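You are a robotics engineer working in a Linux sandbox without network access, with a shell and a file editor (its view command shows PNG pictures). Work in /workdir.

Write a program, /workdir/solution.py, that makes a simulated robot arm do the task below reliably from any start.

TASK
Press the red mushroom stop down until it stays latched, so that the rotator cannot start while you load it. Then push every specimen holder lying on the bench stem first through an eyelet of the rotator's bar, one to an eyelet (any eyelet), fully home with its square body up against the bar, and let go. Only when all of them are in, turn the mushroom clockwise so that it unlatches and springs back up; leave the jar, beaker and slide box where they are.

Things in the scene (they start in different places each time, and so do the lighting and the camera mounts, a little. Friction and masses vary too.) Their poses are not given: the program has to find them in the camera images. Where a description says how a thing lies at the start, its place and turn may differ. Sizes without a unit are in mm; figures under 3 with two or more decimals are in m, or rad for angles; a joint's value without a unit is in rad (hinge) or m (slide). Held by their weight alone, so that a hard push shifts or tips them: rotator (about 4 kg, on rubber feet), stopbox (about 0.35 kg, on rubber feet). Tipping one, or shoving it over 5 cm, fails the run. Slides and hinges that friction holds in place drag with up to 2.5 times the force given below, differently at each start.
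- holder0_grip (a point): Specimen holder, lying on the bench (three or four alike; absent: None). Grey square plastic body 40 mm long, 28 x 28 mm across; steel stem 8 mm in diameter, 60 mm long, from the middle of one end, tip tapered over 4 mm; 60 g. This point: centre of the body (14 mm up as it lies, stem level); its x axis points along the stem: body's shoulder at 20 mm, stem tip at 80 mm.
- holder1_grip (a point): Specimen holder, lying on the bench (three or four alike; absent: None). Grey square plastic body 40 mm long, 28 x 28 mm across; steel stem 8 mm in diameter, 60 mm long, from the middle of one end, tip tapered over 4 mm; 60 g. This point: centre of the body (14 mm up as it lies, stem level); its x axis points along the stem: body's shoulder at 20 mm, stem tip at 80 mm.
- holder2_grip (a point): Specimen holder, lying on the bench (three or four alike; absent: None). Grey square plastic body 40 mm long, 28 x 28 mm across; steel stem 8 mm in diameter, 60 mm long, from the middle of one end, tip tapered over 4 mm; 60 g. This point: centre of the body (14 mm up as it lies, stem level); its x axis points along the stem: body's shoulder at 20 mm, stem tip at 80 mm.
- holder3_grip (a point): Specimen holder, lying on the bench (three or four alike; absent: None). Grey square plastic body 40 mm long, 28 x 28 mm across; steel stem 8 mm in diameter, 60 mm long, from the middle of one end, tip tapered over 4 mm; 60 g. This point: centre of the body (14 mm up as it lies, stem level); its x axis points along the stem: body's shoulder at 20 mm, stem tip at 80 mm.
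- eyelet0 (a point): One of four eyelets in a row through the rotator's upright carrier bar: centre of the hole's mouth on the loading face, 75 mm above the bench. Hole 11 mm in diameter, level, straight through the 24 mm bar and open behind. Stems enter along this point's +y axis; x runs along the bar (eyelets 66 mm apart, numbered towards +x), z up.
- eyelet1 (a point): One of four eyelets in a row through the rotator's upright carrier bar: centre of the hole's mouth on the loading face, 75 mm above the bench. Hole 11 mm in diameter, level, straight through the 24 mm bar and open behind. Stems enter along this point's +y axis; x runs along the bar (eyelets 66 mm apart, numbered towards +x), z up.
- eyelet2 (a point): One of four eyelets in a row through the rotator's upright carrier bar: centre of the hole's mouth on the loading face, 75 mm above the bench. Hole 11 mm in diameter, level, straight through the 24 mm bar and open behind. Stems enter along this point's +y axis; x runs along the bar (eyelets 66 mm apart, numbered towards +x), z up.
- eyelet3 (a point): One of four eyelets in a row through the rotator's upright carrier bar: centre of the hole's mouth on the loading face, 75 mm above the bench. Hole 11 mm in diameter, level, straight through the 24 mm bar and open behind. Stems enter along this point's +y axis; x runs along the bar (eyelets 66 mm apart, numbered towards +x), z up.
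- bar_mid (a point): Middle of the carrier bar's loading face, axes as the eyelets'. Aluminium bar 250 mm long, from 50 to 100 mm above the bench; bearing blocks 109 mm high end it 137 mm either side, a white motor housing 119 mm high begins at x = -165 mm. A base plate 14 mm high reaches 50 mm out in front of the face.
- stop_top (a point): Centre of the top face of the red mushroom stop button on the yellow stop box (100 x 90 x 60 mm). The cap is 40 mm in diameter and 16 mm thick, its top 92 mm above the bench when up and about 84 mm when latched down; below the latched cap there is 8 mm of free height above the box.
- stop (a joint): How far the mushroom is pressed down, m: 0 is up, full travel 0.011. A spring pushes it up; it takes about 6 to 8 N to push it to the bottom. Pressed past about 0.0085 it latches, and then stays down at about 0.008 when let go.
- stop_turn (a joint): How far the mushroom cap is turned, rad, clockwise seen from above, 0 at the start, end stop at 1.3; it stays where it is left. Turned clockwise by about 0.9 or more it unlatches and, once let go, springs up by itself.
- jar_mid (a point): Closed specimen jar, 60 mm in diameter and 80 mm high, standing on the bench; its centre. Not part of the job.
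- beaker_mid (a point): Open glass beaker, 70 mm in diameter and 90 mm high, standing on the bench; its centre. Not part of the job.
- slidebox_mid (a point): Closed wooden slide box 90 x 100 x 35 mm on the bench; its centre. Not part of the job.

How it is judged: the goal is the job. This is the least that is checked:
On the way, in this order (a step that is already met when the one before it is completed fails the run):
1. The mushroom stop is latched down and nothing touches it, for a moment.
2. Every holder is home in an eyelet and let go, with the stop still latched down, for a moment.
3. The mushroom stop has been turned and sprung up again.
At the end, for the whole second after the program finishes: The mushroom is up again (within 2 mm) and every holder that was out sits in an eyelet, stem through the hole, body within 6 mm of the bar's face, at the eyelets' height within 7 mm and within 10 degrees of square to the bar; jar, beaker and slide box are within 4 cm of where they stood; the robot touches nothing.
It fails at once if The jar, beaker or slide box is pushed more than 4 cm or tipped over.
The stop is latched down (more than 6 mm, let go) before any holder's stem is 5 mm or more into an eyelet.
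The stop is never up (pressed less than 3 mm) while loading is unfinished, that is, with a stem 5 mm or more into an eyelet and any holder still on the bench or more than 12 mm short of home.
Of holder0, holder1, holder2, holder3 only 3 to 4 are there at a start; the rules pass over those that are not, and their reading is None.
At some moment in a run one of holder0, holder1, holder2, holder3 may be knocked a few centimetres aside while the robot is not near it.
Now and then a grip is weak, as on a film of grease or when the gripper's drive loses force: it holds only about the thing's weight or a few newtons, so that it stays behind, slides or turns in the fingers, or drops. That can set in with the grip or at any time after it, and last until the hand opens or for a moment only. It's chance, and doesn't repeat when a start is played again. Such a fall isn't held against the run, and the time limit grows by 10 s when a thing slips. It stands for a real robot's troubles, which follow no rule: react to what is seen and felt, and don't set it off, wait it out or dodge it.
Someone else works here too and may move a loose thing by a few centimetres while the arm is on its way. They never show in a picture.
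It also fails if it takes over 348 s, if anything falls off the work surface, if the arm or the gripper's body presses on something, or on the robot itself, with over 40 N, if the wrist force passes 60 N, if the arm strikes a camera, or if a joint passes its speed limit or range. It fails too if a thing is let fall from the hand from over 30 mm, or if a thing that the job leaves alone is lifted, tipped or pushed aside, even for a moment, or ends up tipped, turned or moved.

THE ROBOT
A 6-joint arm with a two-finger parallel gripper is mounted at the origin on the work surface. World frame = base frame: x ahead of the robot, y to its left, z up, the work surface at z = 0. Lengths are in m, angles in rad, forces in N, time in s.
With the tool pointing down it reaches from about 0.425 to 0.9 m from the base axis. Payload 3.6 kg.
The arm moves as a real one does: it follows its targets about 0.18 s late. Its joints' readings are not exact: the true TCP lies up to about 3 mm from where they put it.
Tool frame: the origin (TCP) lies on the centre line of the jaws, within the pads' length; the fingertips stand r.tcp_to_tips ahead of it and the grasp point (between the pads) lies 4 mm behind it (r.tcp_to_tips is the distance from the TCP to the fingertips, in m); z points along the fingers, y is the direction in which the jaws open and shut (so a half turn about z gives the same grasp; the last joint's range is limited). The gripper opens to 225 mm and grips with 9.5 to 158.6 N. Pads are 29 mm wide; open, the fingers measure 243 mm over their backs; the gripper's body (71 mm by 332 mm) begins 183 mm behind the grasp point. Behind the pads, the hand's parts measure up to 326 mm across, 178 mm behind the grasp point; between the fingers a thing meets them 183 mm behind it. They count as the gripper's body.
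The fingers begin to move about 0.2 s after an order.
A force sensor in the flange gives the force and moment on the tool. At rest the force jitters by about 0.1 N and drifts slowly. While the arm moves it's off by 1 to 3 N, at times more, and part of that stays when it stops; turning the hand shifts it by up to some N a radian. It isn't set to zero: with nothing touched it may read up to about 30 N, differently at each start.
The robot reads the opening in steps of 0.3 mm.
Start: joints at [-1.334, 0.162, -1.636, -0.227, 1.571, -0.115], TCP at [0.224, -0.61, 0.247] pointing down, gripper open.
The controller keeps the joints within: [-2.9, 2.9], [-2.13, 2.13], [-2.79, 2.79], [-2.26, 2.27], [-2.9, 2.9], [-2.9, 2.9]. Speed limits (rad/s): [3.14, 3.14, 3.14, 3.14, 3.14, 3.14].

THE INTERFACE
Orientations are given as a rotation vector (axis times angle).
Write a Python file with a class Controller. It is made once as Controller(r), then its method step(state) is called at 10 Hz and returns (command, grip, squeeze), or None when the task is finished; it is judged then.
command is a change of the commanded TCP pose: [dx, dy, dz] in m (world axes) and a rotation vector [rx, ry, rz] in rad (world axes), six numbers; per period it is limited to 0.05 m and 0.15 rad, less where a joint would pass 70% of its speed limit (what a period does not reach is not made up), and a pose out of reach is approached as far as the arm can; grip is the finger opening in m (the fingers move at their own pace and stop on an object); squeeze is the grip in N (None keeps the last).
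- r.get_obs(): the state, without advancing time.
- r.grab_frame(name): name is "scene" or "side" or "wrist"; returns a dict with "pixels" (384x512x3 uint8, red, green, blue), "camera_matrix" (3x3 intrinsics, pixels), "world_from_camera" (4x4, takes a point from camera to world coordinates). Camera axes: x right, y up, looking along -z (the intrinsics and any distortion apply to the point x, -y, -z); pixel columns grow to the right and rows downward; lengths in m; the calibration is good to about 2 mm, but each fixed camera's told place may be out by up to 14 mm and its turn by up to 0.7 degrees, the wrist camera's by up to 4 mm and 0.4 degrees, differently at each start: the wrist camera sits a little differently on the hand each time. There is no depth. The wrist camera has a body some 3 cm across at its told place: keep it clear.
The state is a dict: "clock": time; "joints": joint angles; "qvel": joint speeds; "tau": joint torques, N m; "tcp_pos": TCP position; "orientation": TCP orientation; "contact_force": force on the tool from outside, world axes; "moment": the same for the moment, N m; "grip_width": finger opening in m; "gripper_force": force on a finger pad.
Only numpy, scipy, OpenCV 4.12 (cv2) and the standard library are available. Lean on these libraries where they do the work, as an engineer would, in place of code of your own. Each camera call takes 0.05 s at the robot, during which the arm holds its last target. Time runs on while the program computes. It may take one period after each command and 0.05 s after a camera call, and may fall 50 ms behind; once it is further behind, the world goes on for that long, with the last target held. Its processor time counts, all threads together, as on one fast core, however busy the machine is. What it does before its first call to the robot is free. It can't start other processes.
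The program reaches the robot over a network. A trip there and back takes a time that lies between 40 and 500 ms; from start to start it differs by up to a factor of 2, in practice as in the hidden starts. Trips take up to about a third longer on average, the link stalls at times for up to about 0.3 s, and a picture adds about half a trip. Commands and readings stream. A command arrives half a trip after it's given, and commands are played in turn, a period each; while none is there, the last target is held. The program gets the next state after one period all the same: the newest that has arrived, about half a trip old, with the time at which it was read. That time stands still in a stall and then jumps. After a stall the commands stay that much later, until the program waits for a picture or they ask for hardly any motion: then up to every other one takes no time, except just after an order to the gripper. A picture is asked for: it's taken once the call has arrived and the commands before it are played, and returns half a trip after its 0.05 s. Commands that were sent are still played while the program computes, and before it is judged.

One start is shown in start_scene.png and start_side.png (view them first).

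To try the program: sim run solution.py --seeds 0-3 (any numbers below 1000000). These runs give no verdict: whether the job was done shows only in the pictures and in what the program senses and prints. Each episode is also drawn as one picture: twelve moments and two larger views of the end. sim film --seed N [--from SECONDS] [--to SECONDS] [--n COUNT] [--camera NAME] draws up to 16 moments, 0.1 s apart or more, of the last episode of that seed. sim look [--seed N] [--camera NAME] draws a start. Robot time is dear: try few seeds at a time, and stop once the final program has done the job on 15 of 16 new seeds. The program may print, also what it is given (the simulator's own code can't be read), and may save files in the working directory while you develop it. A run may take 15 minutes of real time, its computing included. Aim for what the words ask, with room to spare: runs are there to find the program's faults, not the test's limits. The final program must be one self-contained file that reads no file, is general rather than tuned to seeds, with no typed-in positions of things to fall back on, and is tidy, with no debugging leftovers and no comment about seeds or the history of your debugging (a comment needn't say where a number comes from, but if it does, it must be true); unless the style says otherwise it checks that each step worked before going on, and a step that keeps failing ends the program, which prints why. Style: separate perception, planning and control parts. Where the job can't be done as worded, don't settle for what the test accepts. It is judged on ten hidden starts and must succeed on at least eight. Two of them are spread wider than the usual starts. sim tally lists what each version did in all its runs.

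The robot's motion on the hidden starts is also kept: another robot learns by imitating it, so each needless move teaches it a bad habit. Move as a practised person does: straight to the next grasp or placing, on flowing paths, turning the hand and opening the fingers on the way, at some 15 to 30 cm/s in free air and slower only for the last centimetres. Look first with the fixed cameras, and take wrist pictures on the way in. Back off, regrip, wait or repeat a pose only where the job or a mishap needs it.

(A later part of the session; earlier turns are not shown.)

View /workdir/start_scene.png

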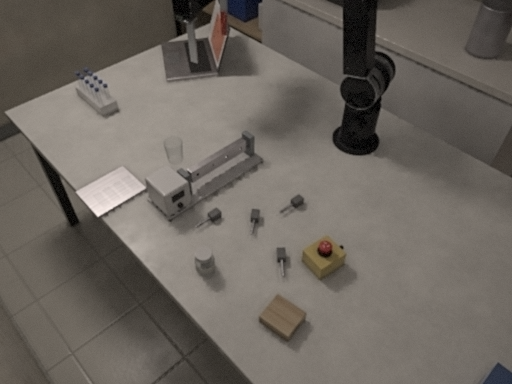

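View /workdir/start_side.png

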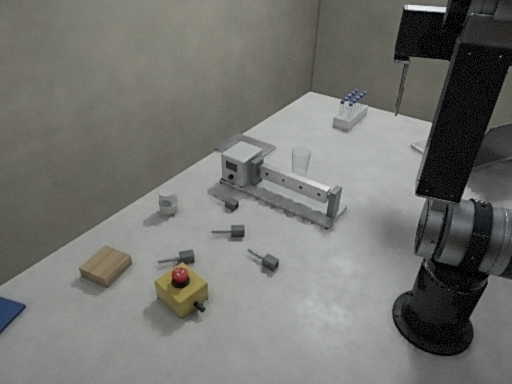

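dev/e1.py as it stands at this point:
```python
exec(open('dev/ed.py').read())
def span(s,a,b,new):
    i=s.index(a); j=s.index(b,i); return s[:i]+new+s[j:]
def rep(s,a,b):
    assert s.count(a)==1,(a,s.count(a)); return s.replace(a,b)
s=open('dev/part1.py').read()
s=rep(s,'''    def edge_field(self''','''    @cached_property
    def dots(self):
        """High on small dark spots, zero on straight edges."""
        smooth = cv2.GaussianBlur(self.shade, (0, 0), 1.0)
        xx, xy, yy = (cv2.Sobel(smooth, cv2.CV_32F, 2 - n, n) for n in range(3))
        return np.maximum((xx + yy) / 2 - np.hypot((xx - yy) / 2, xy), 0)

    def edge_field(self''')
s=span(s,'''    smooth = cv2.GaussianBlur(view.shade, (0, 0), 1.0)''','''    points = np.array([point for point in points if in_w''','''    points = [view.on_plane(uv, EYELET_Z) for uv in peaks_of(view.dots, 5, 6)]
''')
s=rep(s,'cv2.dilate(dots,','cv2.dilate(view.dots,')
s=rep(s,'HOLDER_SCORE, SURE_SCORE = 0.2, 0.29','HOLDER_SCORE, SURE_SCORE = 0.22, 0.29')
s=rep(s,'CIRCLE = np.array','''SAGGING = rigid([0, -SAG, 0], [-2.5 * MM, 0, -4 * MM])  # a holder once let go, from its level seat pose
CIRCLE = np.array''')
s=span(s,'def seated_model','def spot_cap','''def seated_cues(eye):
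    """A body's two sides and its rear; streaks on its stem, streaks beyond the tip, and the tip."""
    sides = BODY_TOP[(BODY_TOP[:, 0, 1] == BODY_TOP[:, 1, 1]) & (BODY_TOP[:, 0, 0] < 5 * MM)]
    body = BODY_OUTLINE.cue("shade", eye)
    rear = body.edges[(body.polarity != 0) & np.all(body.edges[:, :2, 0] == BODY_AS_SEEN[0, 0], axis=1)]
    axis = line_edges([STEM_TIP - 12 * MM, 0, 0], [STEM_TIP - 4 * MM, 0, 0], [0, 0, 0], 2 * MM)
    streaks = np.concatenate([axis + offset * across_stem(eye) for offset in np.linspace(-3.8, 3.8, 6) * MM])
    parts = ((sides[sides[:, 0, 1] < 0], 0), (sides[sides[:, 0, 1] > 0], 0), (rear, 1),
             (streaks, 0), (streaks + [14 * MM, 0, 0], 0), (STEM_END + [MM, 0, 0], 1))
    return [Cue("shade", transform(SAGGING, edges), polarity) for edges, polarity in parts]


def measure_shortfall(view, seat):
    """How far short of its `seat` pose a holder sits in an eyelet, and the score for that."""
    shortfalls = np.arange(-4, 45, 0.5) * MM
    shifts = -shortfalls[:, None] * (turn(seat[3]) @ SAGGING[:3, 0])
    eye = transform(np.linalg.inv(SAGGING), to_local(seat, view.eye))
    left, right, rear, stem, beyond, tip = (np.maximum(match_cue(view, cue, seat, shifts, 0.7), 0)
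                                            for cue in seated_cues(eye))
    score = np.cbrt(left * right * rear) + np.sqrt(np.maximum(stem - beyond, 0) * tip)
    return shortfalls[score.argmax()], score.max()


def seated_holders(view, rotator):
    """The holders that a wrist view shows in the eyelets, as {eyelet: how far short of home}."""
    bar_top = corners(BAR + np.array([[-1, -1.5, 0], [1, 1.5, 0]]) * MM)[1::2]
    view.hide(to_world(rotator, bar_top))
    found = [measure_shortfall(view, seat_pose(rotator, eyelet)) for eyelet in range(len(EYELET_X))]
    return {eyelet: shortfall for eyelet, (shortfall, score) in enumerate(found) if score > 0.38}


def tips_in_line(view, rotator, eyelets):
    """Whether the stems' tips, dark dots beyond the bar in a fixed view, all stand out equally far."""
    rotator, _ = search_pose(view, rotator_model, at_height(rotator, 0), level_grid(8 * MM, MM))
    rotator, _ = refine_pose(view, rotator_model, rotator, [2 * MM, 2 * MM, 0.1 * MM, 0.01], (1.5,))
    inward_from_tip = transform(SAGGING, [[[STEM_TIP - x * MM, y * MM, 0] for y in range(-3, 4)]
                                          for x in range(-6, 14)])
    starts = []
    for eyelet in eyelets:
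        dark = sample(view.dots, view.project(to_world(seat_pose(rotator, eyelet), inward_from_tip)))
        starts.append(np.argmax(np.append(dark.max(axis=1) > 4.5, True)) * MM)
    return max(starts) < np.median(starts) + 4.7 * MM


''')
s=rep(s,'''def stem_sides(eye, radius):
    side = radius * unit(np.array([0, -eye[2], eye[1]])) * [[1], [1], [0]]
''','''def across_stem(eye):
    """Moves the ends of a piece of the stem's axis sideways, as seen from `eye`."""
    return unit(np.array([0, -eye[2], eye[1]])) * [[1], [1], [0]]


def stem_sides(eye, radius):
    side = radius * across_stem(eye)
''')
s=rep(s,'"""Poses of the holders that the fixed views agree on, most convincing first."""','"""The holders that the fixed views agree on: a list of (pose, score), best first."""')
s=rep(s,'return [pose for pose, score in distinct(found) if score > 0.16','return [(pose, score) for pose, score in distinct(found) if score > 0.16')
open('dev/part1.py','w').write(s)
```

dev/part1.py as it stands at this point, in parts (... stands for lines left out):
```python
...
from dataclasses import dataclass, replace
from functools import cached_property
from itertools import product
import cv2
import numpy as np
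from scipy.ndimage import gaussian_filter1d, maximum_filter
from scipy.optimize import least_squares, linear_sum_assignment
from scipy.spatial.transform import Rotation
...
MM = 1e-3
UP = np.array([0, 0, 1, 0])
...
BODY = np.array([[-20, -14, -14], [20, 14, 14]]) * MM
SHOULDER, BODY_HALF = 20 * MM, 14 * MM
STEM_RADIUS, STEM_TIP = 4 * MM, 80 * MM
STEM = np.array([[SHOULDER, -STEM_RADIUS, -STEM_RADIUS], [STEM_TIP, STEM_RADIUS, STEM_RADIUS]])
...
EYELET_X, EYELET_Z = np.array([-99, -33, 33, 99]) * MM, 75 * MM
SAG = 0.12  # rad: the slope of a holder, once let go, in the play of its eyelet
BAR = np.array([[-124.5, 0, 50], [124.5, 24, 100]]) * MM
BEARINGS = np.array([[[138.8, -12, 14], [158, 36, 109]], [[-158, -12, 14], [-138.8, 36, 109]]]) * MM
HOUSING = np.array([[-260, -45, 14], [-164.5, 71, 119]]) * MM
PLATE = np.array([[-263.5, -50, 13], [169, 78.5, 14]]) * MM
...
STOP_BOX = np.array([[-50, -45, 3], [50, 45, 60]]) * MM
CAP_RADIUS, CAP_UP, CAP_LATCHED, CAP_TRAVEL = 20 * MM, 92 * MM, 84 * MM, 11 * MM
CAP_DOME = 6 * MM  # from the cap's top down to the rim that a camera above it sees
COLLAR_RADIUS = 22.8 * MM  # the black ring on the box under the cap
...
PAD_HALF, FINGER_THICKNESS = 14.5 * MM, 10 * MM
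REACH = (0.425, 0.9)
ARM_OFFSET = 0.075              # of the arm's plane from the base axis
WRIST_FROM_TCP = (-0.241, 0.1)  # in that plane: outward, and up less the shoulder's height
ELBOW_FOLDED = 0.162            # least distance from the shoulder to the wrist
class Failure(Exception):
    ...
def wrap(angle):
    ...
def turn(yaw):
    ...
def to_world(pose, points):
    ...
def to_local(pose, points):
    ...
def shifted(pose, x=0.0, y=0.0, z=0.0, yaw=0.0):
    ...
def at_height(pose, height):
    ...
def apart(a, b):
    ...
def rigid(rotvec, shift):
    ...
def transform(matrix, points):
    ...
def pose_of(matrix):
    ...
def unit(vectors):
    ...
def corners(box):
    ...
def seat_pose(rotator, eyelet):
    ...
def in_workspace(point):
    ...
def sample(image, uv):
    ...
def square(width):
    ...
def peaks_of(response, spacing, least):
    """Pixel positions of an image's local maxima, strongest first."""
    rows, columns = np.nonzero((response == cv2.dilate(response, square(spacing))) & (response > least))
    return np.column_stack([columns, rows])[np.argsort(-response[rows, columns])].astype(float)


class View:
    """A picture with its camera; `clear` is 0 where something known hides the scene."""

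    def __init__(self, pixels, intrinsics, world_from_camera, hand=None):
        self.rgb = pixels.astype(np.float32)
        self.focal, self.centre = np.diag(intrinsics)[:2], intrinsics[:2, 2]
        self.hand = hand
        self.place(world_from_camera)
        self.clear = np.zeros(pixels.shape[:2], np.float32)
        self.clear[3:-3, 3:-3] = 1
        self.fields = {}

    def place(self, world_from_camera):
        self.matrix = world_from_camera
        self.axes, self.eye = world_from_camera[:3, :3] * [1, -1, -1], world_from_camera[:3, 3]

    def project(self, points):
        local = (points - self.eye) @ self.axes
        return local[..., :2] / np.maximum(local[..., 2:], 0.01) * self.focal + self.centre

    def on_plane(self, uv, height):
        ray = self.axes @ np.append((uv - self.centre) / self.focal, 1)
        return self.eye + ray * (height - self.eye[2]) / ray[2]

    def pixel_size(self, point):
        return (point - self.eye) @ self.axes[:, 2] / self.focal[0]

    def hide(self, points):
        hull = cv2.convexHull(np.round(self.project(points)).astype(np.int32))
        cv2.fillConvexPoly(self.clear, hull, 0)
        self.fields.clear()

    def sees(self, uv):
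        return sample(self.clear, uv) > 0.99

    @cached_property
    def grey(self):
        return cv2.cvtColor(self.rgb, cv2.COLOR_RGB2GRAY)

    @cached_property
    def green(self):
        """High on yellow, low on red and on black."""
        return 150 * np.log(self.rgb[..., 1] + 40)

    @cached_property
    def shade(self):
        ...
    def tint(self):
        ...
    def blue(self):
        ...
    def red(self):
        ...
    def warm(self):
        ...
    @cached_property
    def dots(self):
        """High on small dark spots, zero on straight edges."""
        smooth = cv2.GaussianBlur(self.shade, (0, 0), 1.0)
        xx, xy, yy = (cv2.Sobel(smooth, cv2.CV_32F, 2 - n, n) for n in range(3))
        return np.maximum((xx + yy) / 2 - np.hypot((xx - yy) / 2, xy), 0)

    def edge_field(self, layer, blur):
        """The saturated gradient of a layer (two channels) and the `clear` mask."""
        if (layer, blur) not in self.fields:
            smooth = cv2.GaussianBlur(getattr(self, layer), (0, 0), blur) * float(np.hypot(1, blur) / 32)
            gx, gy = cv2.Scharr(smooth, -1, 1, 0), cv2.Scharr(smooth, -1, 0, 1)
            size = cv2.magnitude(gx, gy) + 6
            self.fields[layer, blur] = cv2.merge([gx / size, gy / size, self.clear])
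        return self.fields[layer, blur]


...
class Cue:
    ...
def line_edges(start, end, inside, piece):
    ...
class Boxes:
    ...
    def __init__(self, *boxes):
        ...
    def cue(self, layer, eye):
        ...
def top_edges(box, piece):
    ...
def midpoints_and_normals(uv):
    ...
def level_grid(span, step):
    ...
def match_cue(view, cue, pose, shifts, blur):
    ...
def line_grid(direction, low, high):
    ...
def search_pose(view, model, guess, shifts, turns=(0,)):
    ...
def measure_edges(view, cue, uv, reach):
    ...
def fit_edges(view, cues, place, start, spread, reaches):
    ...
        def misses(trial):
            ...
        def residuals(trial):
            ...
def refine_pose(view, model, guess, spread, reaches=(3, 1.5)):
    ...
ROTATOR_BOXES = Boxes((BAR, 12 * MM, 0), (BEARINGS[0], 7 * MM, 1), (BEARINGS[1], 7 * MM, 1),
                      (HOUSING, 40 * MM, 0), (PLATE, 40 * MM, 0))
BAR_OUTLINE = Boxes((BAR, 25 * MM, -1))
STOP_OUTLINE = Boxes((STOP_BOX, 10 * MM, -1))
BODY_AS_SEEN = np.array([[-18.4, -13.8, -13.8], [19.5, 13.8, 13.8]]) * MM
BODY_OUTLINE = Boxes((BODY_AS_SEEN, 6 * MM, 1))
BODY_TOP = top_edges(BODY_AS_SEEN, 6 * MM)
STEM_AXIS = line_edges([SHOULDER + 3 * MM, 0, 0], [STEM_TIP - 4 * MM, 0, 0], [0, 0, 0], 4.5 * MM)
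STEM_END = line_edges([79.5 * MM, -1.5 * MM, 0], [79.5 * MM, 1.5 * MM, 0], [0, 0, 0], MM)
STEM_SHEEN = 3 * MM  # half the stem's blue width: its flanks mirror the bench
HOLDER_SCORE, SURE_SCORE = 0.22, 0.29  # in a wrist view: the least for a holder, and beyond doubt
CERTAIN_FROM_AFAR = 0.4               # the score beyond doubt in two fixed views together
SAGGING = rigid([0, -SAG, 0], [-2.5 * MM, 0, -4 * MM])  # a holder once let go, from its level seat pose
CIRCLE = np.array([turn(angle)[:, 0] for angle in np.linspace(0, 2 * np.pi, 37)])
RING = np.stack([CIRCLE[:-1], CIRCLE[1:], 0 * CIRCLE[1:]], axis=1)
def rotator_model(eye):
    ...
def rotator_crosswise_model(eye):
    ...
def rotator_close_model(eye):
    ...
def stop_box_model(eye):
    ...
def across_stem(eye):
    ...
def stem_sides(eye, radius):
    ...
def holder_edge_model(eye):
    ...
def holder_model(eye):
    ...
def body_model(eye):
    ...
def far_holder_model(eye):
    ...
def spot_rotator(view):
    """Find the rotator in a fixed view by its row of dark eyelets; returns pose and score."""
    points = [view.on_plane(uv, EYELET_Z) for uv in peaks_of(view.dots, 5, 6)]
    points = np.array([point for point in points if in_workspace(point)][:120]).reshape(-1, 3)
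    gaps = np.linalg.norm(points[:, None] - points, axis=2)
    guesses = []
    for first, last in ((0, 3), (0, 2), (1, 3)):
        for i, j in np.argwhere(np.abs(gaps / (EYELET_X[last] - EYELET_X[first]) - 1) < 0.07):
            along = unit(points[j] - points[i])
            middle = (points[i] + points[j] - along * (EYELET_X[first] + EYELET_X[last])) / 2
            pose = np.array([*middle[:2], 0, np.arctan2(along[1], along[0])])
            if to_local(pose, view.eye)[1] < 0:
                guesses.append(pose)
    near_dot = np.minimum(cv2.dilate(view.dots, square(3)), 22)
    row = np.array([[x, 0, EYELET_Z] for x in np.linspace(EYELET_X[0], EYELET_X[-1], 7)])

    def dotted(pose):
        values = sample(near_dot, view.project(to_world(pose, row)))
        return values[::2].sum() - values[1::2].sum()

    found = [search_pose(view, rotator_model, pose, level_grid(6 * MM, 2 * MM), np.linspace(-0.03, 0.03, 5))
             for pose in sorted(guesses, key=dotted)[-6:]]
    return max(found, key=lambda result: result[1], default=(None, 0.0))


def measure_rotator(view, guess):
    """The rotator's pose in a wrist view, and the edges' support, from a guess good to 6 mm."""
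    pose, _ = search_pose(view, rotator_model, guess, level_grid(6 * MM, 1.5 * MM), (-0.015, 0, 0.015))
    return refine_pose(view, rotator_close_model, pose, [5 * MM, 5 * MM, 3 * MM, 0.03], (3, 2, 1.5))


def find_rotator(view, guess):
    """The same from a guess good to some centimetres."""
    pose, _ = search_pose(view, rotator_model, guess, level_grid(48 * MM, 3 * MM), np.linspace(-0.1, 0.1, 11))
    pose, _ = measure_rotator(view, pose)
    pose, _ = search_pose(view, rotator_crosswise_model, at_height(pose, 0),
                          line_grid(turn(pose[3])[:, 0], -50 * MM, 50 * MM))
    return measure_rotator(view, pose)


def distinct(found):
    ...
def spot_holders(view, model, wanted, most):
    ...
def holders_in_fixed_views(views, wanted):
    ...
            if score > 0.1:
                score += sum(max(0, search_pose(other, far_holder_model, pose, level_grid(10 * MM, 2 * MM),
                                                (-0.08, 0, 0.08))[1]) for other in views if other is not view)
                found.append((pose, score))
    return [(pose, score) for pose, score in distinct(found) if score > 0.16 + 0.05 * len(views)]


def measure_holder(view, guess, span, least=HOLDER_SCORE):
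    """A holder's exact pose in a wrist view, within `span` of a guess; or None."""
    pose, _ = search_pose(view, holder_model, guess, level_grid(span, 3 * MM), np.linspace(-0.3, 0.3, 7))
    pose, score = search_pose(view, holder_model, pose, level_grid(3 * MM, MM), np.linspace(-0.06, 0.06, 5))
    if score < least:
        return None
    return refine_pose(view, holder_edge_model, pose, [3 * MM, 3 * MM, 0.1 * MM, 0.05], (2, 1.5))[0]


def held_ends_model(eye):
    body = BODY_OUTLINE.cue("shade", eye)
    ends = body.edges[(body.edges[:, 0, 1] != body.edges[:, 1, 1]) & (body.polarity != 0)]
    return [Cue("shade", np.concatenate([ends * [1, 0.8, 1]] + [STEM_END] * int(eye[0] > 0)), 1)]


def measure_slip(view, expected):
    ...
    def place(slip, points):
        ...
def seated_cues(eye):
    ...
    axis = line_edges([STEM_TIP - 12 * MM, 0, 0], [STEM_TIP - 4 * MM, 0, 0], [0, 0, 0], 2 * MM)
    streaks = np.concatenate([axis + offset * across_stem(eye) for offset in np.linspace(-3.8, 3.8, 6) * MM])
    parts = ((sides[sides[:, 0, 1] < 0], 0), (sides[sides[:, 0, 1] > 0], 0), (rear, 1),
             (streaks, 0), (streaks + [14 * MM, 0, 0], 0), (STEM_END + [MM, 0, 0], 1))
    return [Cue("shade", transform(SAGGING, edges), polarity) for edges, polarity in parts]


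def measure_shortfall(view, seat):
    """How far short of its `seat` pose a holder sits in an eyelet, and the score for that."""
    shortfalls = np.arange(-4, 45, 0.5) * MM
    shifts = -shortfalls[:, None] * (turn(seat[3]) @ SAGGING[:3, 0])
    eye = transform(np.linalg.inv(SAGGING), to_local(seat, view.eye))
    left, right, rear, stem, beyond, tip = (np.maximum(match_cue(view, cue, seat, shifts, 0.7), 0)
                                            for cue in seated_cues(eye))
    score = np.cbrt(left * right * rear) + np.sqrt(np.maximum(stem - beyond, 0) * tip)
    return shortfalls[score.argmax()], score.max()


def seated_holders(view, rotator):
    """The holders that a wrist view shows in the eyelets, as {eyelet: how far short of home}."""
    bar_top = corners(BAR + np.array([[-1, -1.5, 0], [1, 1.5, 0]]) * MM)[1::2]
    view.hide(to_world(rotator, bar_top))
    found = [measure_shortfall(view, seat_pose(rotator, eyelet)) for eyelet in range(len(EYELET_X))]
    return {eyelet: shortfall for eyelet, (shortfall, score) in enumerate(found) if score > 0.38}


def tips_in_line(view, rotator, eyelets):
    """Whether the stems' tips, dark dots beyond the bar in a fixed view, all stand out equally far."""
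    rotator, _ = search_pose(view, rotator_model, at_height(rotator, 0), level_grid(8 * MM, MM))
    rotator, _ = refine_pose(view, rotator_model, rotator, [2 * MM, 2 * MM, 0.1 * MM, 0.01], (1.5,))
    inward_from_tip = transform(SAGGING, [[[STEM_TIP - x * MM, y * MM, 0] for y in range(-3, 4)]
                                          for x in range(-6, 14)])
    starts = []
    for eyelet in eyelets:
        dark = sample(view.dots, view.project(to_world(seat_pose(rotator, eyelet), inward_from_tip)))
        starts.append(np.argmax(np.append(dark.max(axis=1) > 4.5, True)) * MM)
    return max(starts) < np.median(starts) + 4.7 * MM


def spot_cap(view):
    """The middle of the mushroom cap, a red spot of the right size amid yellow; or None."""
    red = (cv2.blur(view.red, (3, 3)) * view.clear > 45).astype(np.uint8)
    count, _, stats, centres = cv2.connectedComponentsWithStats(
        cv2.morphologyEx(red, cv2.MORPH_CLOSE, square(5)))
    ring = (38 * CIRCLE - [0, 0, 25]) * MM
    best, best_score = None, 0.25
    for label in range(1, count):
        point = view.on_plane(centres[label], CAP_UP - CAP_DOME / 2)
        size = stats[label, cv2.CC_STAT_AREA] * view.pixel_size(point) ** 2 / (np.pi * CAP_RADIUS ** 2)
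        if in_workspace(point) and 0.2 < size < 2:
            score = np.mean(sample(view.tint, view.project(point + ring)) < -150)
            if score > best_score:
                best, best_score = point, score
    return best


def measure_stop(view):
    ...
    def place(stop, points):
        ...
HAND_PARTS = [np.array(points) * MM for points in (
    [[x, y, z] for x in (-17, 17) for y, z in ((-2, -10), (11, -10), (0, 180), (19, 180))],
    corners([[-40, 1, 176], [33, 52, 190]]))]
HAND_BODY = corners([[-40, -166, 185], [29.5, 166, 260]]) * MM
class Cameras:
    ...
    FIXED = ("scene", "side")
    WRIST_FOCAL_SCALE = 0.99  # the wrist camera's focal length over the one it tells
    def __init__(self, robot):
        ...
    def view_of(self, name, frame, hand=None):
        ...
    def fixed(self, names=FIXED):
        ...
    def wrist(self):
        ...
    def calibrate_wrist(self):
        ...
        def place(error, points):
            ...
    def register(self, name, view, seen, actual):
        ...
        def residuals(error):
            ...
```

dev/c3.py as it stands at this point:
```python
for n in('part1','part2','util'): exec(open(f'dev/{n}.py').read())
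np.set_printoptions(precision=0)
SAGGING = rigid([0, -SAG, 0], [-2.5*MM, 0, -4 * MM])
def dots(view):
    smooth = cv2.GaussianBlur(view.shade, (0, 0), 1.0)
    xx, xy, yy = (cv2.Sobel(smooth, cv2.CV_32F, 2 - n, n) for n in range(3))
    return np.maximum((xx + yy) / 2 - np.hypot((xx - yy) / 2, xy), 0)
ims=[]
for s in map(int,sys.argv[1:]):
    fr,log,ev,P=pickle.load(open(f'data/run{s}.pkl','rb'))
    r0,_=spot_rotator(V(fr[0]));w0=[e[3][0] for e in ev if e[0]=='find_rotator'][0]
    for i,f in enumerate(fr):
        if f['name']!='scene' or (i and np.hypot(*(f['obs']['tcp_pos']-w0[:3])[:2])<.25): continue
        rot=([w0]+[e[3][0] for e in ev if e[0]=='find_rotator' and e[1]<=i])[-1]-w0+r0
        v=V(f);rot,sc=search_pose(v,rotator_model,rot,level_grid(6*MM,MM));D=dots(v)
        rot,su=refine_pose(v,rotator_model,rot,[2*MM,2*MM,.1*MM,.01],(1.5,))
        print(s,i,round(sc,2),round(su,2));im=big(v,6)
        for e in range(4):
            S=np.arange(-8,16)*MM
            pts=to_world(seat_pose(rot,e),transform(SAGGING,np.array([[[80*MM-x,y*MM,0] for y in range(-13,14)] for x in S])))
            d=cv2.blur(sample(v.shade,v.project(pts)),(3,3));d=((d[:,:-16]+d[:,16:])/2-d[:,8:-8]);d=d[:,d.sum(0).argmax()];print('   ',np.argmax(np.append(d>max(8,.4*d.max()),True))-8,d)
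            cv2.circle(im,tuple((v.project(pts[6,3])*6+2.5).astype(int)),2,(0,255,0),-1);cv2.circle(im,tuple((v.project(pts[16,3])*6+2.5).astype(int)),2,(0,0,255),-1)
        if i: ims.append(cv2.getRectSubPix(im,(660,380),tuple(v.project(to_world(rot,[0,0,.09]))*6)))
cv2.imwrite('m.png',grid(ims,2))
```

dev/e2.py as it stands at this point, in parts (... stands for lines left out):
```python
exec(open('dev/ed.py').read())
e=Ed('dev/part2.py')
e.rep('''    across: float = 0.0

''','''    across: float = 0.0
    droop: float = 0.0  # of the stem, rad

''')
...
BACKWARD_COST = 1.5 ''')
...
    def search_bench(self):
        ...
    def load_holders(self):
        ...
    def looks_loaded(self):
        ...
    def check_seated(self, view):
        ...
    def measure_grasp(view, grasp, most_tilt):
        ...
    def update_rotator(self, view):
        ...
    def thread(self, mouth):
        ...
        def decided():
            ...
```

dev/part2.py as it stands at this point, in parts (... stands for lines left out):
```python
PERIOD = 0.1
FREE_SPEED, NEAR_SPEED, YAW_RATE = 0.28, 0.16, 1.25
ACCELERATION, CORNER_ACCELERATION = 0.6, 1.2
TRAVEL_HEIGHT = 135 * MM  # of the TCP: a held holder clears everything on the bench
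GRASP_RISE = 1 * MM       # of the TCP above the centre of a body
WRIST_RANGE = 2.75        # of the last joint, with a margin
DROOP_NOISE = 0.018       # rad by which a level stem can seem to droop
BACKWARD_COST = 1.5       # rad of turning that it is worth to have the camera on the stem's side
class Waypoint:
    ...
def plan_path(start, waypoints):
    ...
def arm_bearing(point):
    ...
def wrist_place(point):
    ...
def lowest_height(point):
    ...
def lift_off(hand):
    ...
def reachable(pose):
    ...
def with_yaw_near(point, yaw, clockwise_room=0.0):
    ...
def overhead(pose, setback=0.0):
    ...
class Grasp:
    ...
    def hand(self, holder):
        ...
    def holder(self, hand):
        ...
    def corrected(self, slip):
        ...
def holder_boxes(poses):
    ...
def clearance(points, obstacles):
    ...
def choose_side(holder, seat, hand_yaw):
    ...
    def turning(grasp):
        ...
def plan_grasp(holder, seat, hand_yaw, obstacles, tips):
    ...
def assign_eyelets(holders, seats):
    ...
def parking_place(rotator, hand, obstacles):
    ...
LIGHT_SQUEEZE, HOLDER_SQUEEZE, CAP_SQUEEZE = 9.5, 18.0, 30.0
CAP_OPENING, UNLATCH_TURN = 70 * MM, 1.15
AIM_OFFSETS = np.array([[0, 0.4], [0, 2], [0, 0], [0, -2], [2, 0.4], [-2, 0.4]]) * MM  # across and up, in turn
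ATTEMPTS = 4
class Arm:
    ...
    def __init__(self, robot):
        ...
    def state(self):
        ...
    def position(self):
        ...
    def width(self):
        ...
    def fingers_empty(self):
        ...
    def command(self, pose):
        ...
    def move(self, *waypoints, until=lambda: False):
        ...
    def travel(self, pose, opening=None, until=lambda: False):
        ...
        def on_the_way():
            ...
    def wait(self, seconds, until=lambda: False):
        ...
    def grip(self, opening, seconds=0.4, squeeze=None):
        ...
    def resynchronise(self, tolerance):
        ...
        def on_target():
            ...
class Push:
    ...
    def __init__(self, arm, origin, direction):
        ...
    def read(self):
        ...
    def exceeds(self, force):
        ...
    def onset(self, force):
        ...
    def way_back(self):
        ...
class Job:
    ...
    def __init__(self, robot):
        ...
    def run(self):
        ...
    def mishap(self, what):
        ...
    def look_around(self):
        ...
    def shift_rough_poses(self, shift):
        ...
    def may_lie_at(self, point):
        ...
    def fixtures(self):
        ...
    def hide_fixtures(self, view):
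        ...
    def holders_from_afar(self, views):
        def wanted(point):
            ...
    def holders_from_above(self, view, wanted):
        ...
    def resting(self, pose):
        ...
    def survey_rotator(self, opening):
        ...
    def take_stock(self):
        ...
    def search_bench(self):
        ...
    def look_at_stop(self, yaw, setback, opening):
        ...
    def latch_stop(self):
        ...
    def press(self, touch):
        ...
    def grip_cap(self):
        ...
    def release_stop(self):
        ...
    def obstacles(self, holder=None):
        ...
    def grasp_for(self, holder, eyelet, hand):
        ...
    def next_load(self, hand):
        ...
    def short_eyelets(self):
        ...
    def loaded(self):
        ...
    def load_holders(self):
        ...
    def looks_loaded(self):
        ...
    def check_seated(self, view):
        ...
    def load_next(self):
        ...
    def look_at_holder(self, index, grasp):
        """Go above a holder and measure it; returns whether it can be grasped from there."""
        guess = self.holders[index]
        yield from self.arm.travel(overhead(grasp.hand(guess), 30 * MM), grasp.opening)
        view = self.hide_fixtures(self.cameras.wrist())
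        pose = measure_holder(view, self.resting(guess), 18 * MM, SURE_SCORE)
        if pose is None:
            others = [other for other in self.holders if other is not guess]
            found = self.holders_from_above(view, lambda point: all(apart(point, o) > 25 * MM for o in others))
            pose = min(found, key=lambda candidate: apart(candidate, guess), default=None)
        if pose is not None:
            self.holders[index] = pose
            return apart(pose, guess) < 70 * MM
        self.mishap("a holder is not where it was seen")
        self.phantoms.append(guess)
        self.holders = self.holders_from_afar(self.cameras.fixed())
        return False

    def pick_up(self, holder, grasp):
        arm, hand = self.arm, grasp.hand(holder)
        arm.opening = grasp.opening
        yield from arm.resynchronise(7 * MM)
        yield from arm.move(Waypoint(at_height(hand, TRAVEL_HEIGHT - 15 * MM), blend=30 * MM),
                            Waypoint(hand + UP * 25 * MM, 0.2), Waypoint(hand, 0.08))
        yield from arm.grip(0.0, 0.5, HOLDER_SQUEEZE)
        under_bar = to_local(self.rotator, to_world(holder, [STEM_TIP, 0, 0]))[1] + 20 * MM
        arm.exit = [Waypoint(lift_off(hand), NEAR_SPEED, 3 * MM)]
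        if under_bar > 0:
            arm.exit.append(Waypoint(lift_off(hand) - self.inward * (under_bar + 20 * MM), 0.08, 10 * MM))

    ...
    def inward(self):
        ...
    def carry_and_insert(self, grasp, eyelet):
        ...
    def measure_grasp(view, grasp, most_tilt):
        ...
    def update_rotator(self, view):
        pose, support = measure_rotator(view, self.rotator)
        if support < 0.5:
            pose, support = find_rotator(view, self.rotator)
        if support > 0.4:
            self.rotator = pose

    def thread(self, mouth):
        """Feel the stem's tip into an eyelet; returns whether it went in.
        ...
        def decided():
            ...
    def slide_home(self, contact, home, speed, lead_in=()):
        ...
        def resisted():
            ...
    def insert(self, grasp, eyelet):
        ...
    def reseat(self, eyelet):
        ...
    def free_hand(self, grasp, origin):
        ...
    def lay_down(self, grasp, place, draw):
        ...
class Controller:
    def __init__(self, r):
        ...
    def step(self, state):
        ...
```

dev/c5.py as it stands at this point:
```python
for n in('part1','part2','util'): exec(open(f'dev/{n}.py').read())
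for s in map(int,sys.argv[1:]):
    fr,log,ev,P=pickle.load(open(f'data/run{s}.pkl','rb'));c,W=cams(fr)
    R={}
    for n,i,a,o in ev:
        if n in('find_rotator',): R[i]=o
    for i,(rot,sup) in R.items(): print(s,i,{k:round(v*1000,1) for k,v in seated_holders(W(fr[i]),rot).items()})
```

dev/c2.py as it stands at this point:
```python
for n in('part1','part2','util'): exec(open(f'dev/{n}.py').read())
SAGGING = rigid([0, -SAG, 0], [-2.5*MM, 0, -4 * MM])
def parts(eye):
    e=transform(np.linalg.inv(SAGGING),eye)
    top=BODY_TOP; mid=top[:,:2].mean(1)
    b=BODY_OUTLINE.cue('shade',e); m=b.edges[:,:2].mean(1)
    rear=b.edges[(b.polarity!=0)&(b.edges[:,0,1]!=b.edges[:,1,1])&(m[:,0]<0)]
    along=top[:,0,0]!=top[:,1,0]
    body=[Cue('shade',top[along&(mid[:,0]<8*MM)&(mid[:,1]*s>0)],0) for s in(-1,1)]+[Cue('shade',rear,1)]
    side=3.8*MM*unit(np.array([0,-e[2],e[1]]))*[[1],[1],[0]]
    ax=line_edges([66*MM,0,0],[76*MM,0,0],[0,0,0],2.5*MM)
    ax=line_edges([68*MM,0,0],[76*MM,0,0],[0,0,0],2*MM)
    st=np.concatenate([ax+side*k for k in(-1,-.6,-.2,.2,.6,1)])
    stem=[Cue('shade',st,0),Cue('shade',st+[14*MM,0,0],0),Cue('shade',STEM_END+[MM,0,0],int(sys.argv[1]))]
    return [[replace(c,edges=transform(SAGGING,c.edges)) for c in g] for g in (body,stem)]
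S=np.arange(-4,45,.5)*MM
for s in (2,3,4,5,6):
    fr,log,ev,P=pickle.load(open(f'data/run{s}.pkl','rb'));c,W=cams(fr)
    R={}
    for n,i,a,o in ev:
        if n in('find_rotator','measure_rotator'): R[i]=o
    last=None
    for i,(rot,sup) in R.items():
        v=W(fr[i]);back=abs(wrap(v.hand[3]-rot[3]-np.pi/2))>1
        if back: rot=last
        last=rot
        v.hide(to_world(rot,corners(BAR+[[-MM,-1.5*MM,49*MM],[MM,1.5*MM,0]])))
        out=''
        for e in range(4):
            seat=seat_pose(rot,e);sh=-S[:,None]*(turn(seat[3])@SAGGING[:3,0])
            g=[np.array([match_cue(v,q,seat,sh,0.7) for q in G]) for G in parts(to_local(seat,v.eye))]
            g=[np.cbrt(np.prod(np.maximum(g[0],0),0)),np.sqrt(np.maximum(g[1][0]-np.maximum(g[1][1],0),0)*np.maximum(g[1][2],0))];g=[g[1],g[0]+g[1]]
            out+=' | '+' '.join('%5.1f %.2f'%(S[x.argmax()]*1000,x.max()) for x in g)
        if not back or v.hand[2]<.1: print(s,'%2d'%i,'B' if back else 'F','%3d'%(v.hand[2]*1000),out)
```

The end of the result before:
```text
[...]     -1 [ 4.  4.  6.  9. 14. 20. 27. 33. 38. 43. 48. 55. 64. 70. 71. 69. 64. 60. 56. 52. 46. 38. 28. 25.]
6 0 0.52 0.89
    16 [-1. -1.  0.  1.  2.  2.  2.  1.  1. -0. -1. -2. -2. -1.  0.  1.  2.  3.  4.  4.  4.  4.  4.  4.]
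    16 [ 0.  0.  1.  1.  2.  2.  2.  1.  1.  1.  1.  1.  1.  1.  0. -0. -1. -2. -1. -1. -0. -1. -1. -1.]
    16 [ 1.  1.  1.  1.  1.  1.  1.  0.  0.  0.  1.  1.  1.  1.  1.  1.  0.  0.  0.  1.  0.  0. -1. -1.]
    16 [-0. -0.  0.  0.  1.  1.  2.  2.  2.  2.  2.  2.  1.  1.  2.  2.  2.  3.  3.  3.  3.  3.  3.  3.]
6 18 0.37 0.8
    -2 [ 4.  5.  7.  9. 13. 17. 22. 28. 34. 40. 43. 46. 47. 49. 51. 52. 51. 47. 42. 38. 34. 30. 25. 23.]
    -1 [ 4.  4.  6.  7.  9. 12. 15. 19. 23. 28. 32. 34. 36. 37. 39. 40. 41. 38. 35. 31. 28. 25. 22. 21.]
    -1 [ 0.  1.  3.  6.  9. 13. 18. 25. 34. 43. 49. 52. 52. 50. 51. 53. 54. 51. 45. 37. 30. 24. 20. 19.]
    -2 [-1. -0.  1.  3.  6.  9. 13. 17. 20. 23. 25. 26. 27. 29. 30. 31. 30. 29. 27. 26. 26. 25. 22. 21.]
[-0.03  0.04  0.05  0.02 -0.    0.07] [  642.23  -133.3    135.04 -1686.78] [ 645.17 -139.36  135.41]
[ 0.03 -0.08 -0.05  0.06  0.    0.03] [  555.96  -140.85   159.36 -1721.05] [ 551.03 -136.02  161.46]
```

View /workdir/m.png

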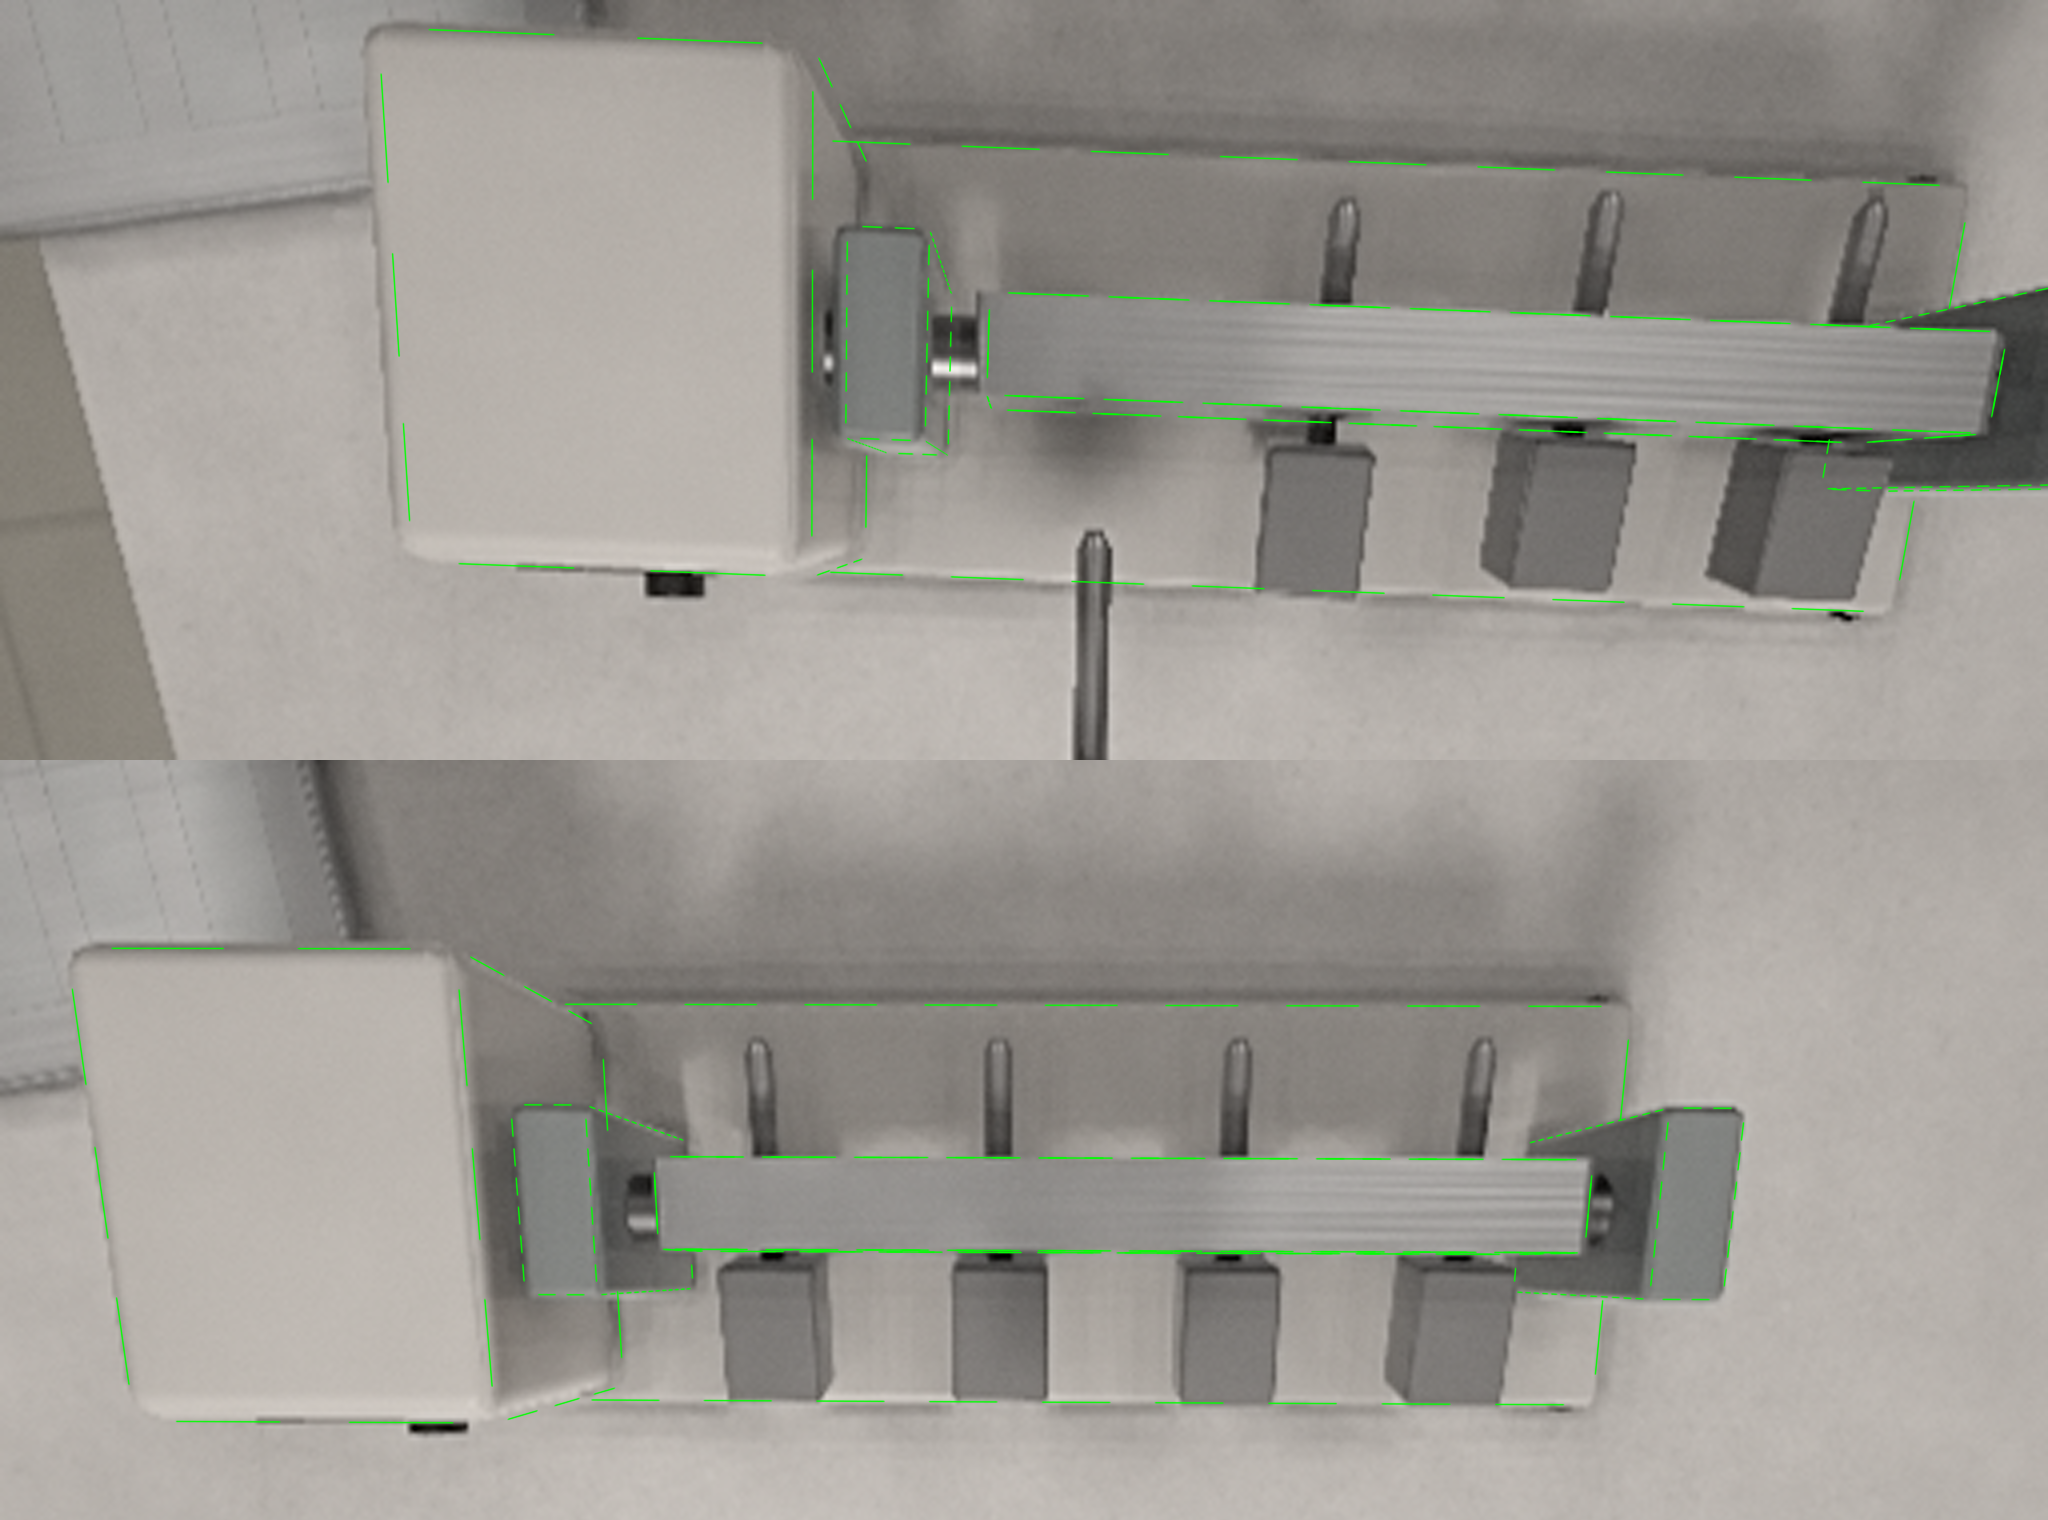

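```bash
cd /workdir && cat > dev/e3.py <<'E'
exec(open('dev/ed.py').read())
e=Ed('dev/part1.py')
e.span('''    @cached_property
    def dots''','''    def edge_field''','')
e.rep('''    points = [view.on_plane(uv, EYELET_Z) for uv in peaks_of(view.dots, 5, 6)]
''','''    smooth = cv2.GaussianBlur(view.shade, (0, 0), 1.0)
    xx, xy, yy = (cv2.Sobel(smooth, cv2.CV_32F, 2 - n, n) for n in range(3))
    dots = np.maximum((xx + yy) / 2 - np.hypot((xx - yy) / 2, xy), 0)
    points = [view.on_plane(uv, EYELET_Z) for uv in peaks_of(dots, 5, 6)]
''')
e.rep('cv2.dilate(view.dots,','cv2.dilate(dots,')
e.span('''    shortfalls = np.arange(-4, 45''','''def seated_holders''','''    shortfalls, play = np.arange(-4, 45, 0.5) * MM, np.arange(-3, 4) * MM
    shifts = np.array(list(product(-shortfalls, play, [0]))) @ (turn(seat[3]) @ SAGGING[:3, :3]).T
    eye = transform(np.linalg.inv(SAGGING), to_local(seat, view.eye))
    left, right, rear, stem, beyond, tip = (
        np.maximum(match_cue(view, cue, seat, shifts, 0.7), 0).reshape(-1, len(play)) for cue in seated_cues(eye))
    score = np.cbrt(left * right * rear).max(axis=1) + np.sqrt(np.maximum(stem - beyond, 0) * tip).max(axis=1)
    return shortfalls[score.argmax()], score.max()


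''')
e.rep('if score > 0.38}','if score > 0.45}')
e.rep("tips, dark dots beyond","tips, dark stubs beyond")
e.span('''    inward_from_tip =''','''def spot_cap''','''    patch = transform(SAGGING, [[[STEM_TIP - x * MM, y * MM, 0] for y in range(-13, 14)] for x in range(-8, 16)])
    starts = []
    for eyelet in eyelets:
        shade = cv2.blur(sample(view.shade, view.project(to_world(seat_pose(rotator, eyelet), patch))), (3, 3))
        ridges = (shade[:, :-16] + shade[:, 16:]) / 2 - shade[:, 8:-8]
        ridge = ridges[:, ridges.sum(axis=0).argmax()]
        starts.append(np.argmax(np.append(ridge > max(11, 0.4 * ridge.max()), True)) * MM)
    return max(starts) < np.median(starts) + 4.2 * MM


''')
e.rep('''def held_ends_model''','''def in_plain_view(view, holder):
    """Whether enough of a holder's body shows for its measurement to be exact."""
    return view.sees(view.project(to_world(holder, BODY_TOP[:, 0]))).mean() > 0.55


def held_ends_model''')
e.save()
e=Ed('dev/part2.py')
e.rep('''        if support > 0.4:
            self.rotator = pose

''','''        if support > 0.4:
            along = to_local(self.rotator, pose[:3])[0]  # from one end of the bar this is seen poorly
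            self.rotator = shifted(pose, x=-0.6 * along) if abs(along) < 4 * MM else pose

''')
e.span('''        if pose is not None:
            self.holders[index] = pose''','''    def pick_up''','''        if pose is None:
            self.mishap("a holder is not where it was seen")
            self.phantoms.append(guess)
            self.holders = self.holders_from_afar(self.cameras.fixed())
            return False
        self.holders[index] = pose
        if apart(pose, guess) > (70 * MM if in_plain_view(view, pose) else 15 * MM):
            self.mishap("a holder has been moved")
            return False
        return True

''')
e.save()
E
python3 dev/e3.py; cat > dev/c5.py <<'E'
for n in('part1','part2','util'): exec(open(f'dev/{n}.py').read())
for s in map(int,sys.argv[1:]):
    fr,log,ev,P=pickle.load(open(f'data/run{s}.pkl','rb'));c,W=cams(fr)
    R={};vis=[]
    for n,i,a,o in ev:
        if n in('find_rotator','measure_rotator'): R[i]=o
        if n=='measure_shortfall' and i not in R: R[i]=list(R.values())[-1]
        if n=='measure_holder' and o is not None: v=W(fr[i]);vis.append(round(float(v.sees(v.project(to_world(o, BODY_TOP[:, 0]))).mean()),2))
    print(vis)
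    for i,(rot,sup) in R.items():
        v=W(fr[i]);back=abs(wrap(v.hand[3]-rot[3]-np.pi/2))>1
        if back and v.hand[2]>.1: continue
        t=time.time();seated_holders(v,rot);t=time.time()-t
        print(s,i,'FB'[int(back)],' | '.join('%5.1f %.2f'%(a*1000,b) for a,b in [measure_shortfall(v,seat_pose(rot,e)) for e in range(4)]),'%.3f'%t)
E
python3 dev/c5.py 1 2 3 4 5 6
```

```text
[1.0, 1.0, 1.0, 0.35, 1.0]
1 3 F   1.0 0.04 |   1.5 0.02 |  -1.0 0.03 |   8.0 0.05 0.048
1 8 F   0.5 0.05 |  -0.5 0.02 |  -1.0 0.04 |  43.5 0.04 0.031
1 10 F  31.5 0.03 |   5.0 0.18 |   0.0 1.14 |  15.5 0.06 0.040
1 15 B  -4.0 0.57 |  -1.0 0.60 |  -1.0 0.50 |  -1.5 0.56 0.033
[1.0, 1.0, 1.0, 1.0]
2 3 F  -1.5 0.13 |  -3.5 0.05 |  -3.0 0.06 |  -3.5 0.08 0.032
2 6 F   1.5 0.18 |  -1.0 0.08 |  20.0 0.05 |  -0.5 0.06 0.031
2 8 F   6.0 0.06 |  -0.5 0.06 |   0.0 1.12 |   2.5 0.11 0.039
2 10 F   1.5 0.15 |   0.0 1.19 |   0.0 1.33 |  19.5 0.02 0.032
2 12 F   0.0 0.04 |   4.5 0.87 |   0.0 1.12 |  -0.5 0.99 0.038
2 13 F   0.0 1.37 |   4.0 0.58 |  -0.5 1.24 |  -1.0 1.21 0.031
2 14 F  -0.5 1.07 |  -0.5 1.32 |   0.0 1.21 |  -0.5 1.15 0.034
[1.0, 1.0, 1.0, 1.0]
3 3 F  21.5 0.16 |  -3.0 0.05 |  10.5 0.02 |   7.5 0.12 0.041
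3 6 F   1.0 0.13 |   0.5 0.04 |   0.0 0.02 |   5.5 0.02 0.028
3 8 F   1.0 0.13 |  21.5 0.02 |   1.0 0.05 |   0.5 1.42 0.026
3 13 B   1.0 0.51 |   0.5 0.62 |   1.0 0.46 |   0.0 0.59 0.024
3 15 F  -4.0 0.34 |  -4.0 0.00 |  -4.0 0.00 |  -4.0 0.00 0.029
3 16 F  -4.0 0.00 |  -4.0 0.00 |  -4.0 0.00 |  37.5 0.02 0.031
3 17 F   0.0 1.12 |   0.5 1.31 |   0.0 1.27 |   0.0 1.33 0.039
[1.0, 1.0, 1.0]
4 3 F  21.0 0.08 |  21.5 0.05 |  -3.5 0.04 |  24.0 0.03 0.037
4 6 F   9.0 0.06 |  20.0 0.03 |   3.0 0.05 |   2.5 0.02 0.038
4 10 F  15.0 0.10 |   0.0 1.28 |  20.0 0.08 |  -0.5 1.16 0.036
4 11 F  16.5 0.19 |   0.0 1.35 |   0.0 1.37 |  -0.5 1.01 0.033
[1.0, 1.0, 1.0, 1.0, 1.0]
5 3 F  -4.0 0.03 |  -4.0 0.04 |   8.5 0.03 |   5.5 0.08 0.036
5 8 F   1.0 0.12 |   0.5 0.03 |   0.0 1.37 |   4.0 0.07 0.033
5 10 F   0.0 0.12 |   2.0 0.07 |   0.0 1.23 |   0.0 1.23 0.030
5 14 F  -4.0 0.00 |   0.0 1.19 |  -0.5 1.12 |   0.0 1.27 0.033
5 15 F   0.0 1.43 |   0.0 0.68 |  -0.5 1.11 |   0.5 1.12 0.039
5 17 F  -4.0 0.00 |  -4.0 0.00 |  20.5 0.13 |   0.0 0.25 0.036
5 18 F   9.5 0.57 |  41.0 0.35 |  11.0 0.63 |  -4.0 0.00 0.033
5 19 F   0.0 1.19 |   0.0 1.37 |   0.0 1.30 |   0.5 1.15 0.038
[1.0, 1.0, 1.0, 0.6]
6 3 F  24.0 0.06 |  10.5 0.05 |  10.0 0.00 |  23.5 0.08 0.037
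6 6 F   1.0 0.01 |  -4.0 0.00 |  21.5 0.06 |  14.5 0.07 0.038
6 8 F   6.0 0.14 |   0.0 1.32 |  20.0 0.09 |   7.0 0.05 0.038
6 10 F   0.5 0.99 |   0.0 1.35 |  22.0 0.03 |  22.0 0.13 0.036
6 12 F   0.5 0.89 |   0.5 0.80 |   0.5 1.25 |  -4.0 0.01 0.036
6 13 F   0.0 0.75 |  -0.5 1.00 |  -0.5 1.34 |   0.5 1.48 0.040
6 14 F   0.5 1.06 |   0.0 1.27 |   0.0 1.23 |   0.5 1.21 0.032
6 19 F   0.0 1.01 |   0.0 1.29 |   0.0 1.25 |   0.5 1.28 0.026
```

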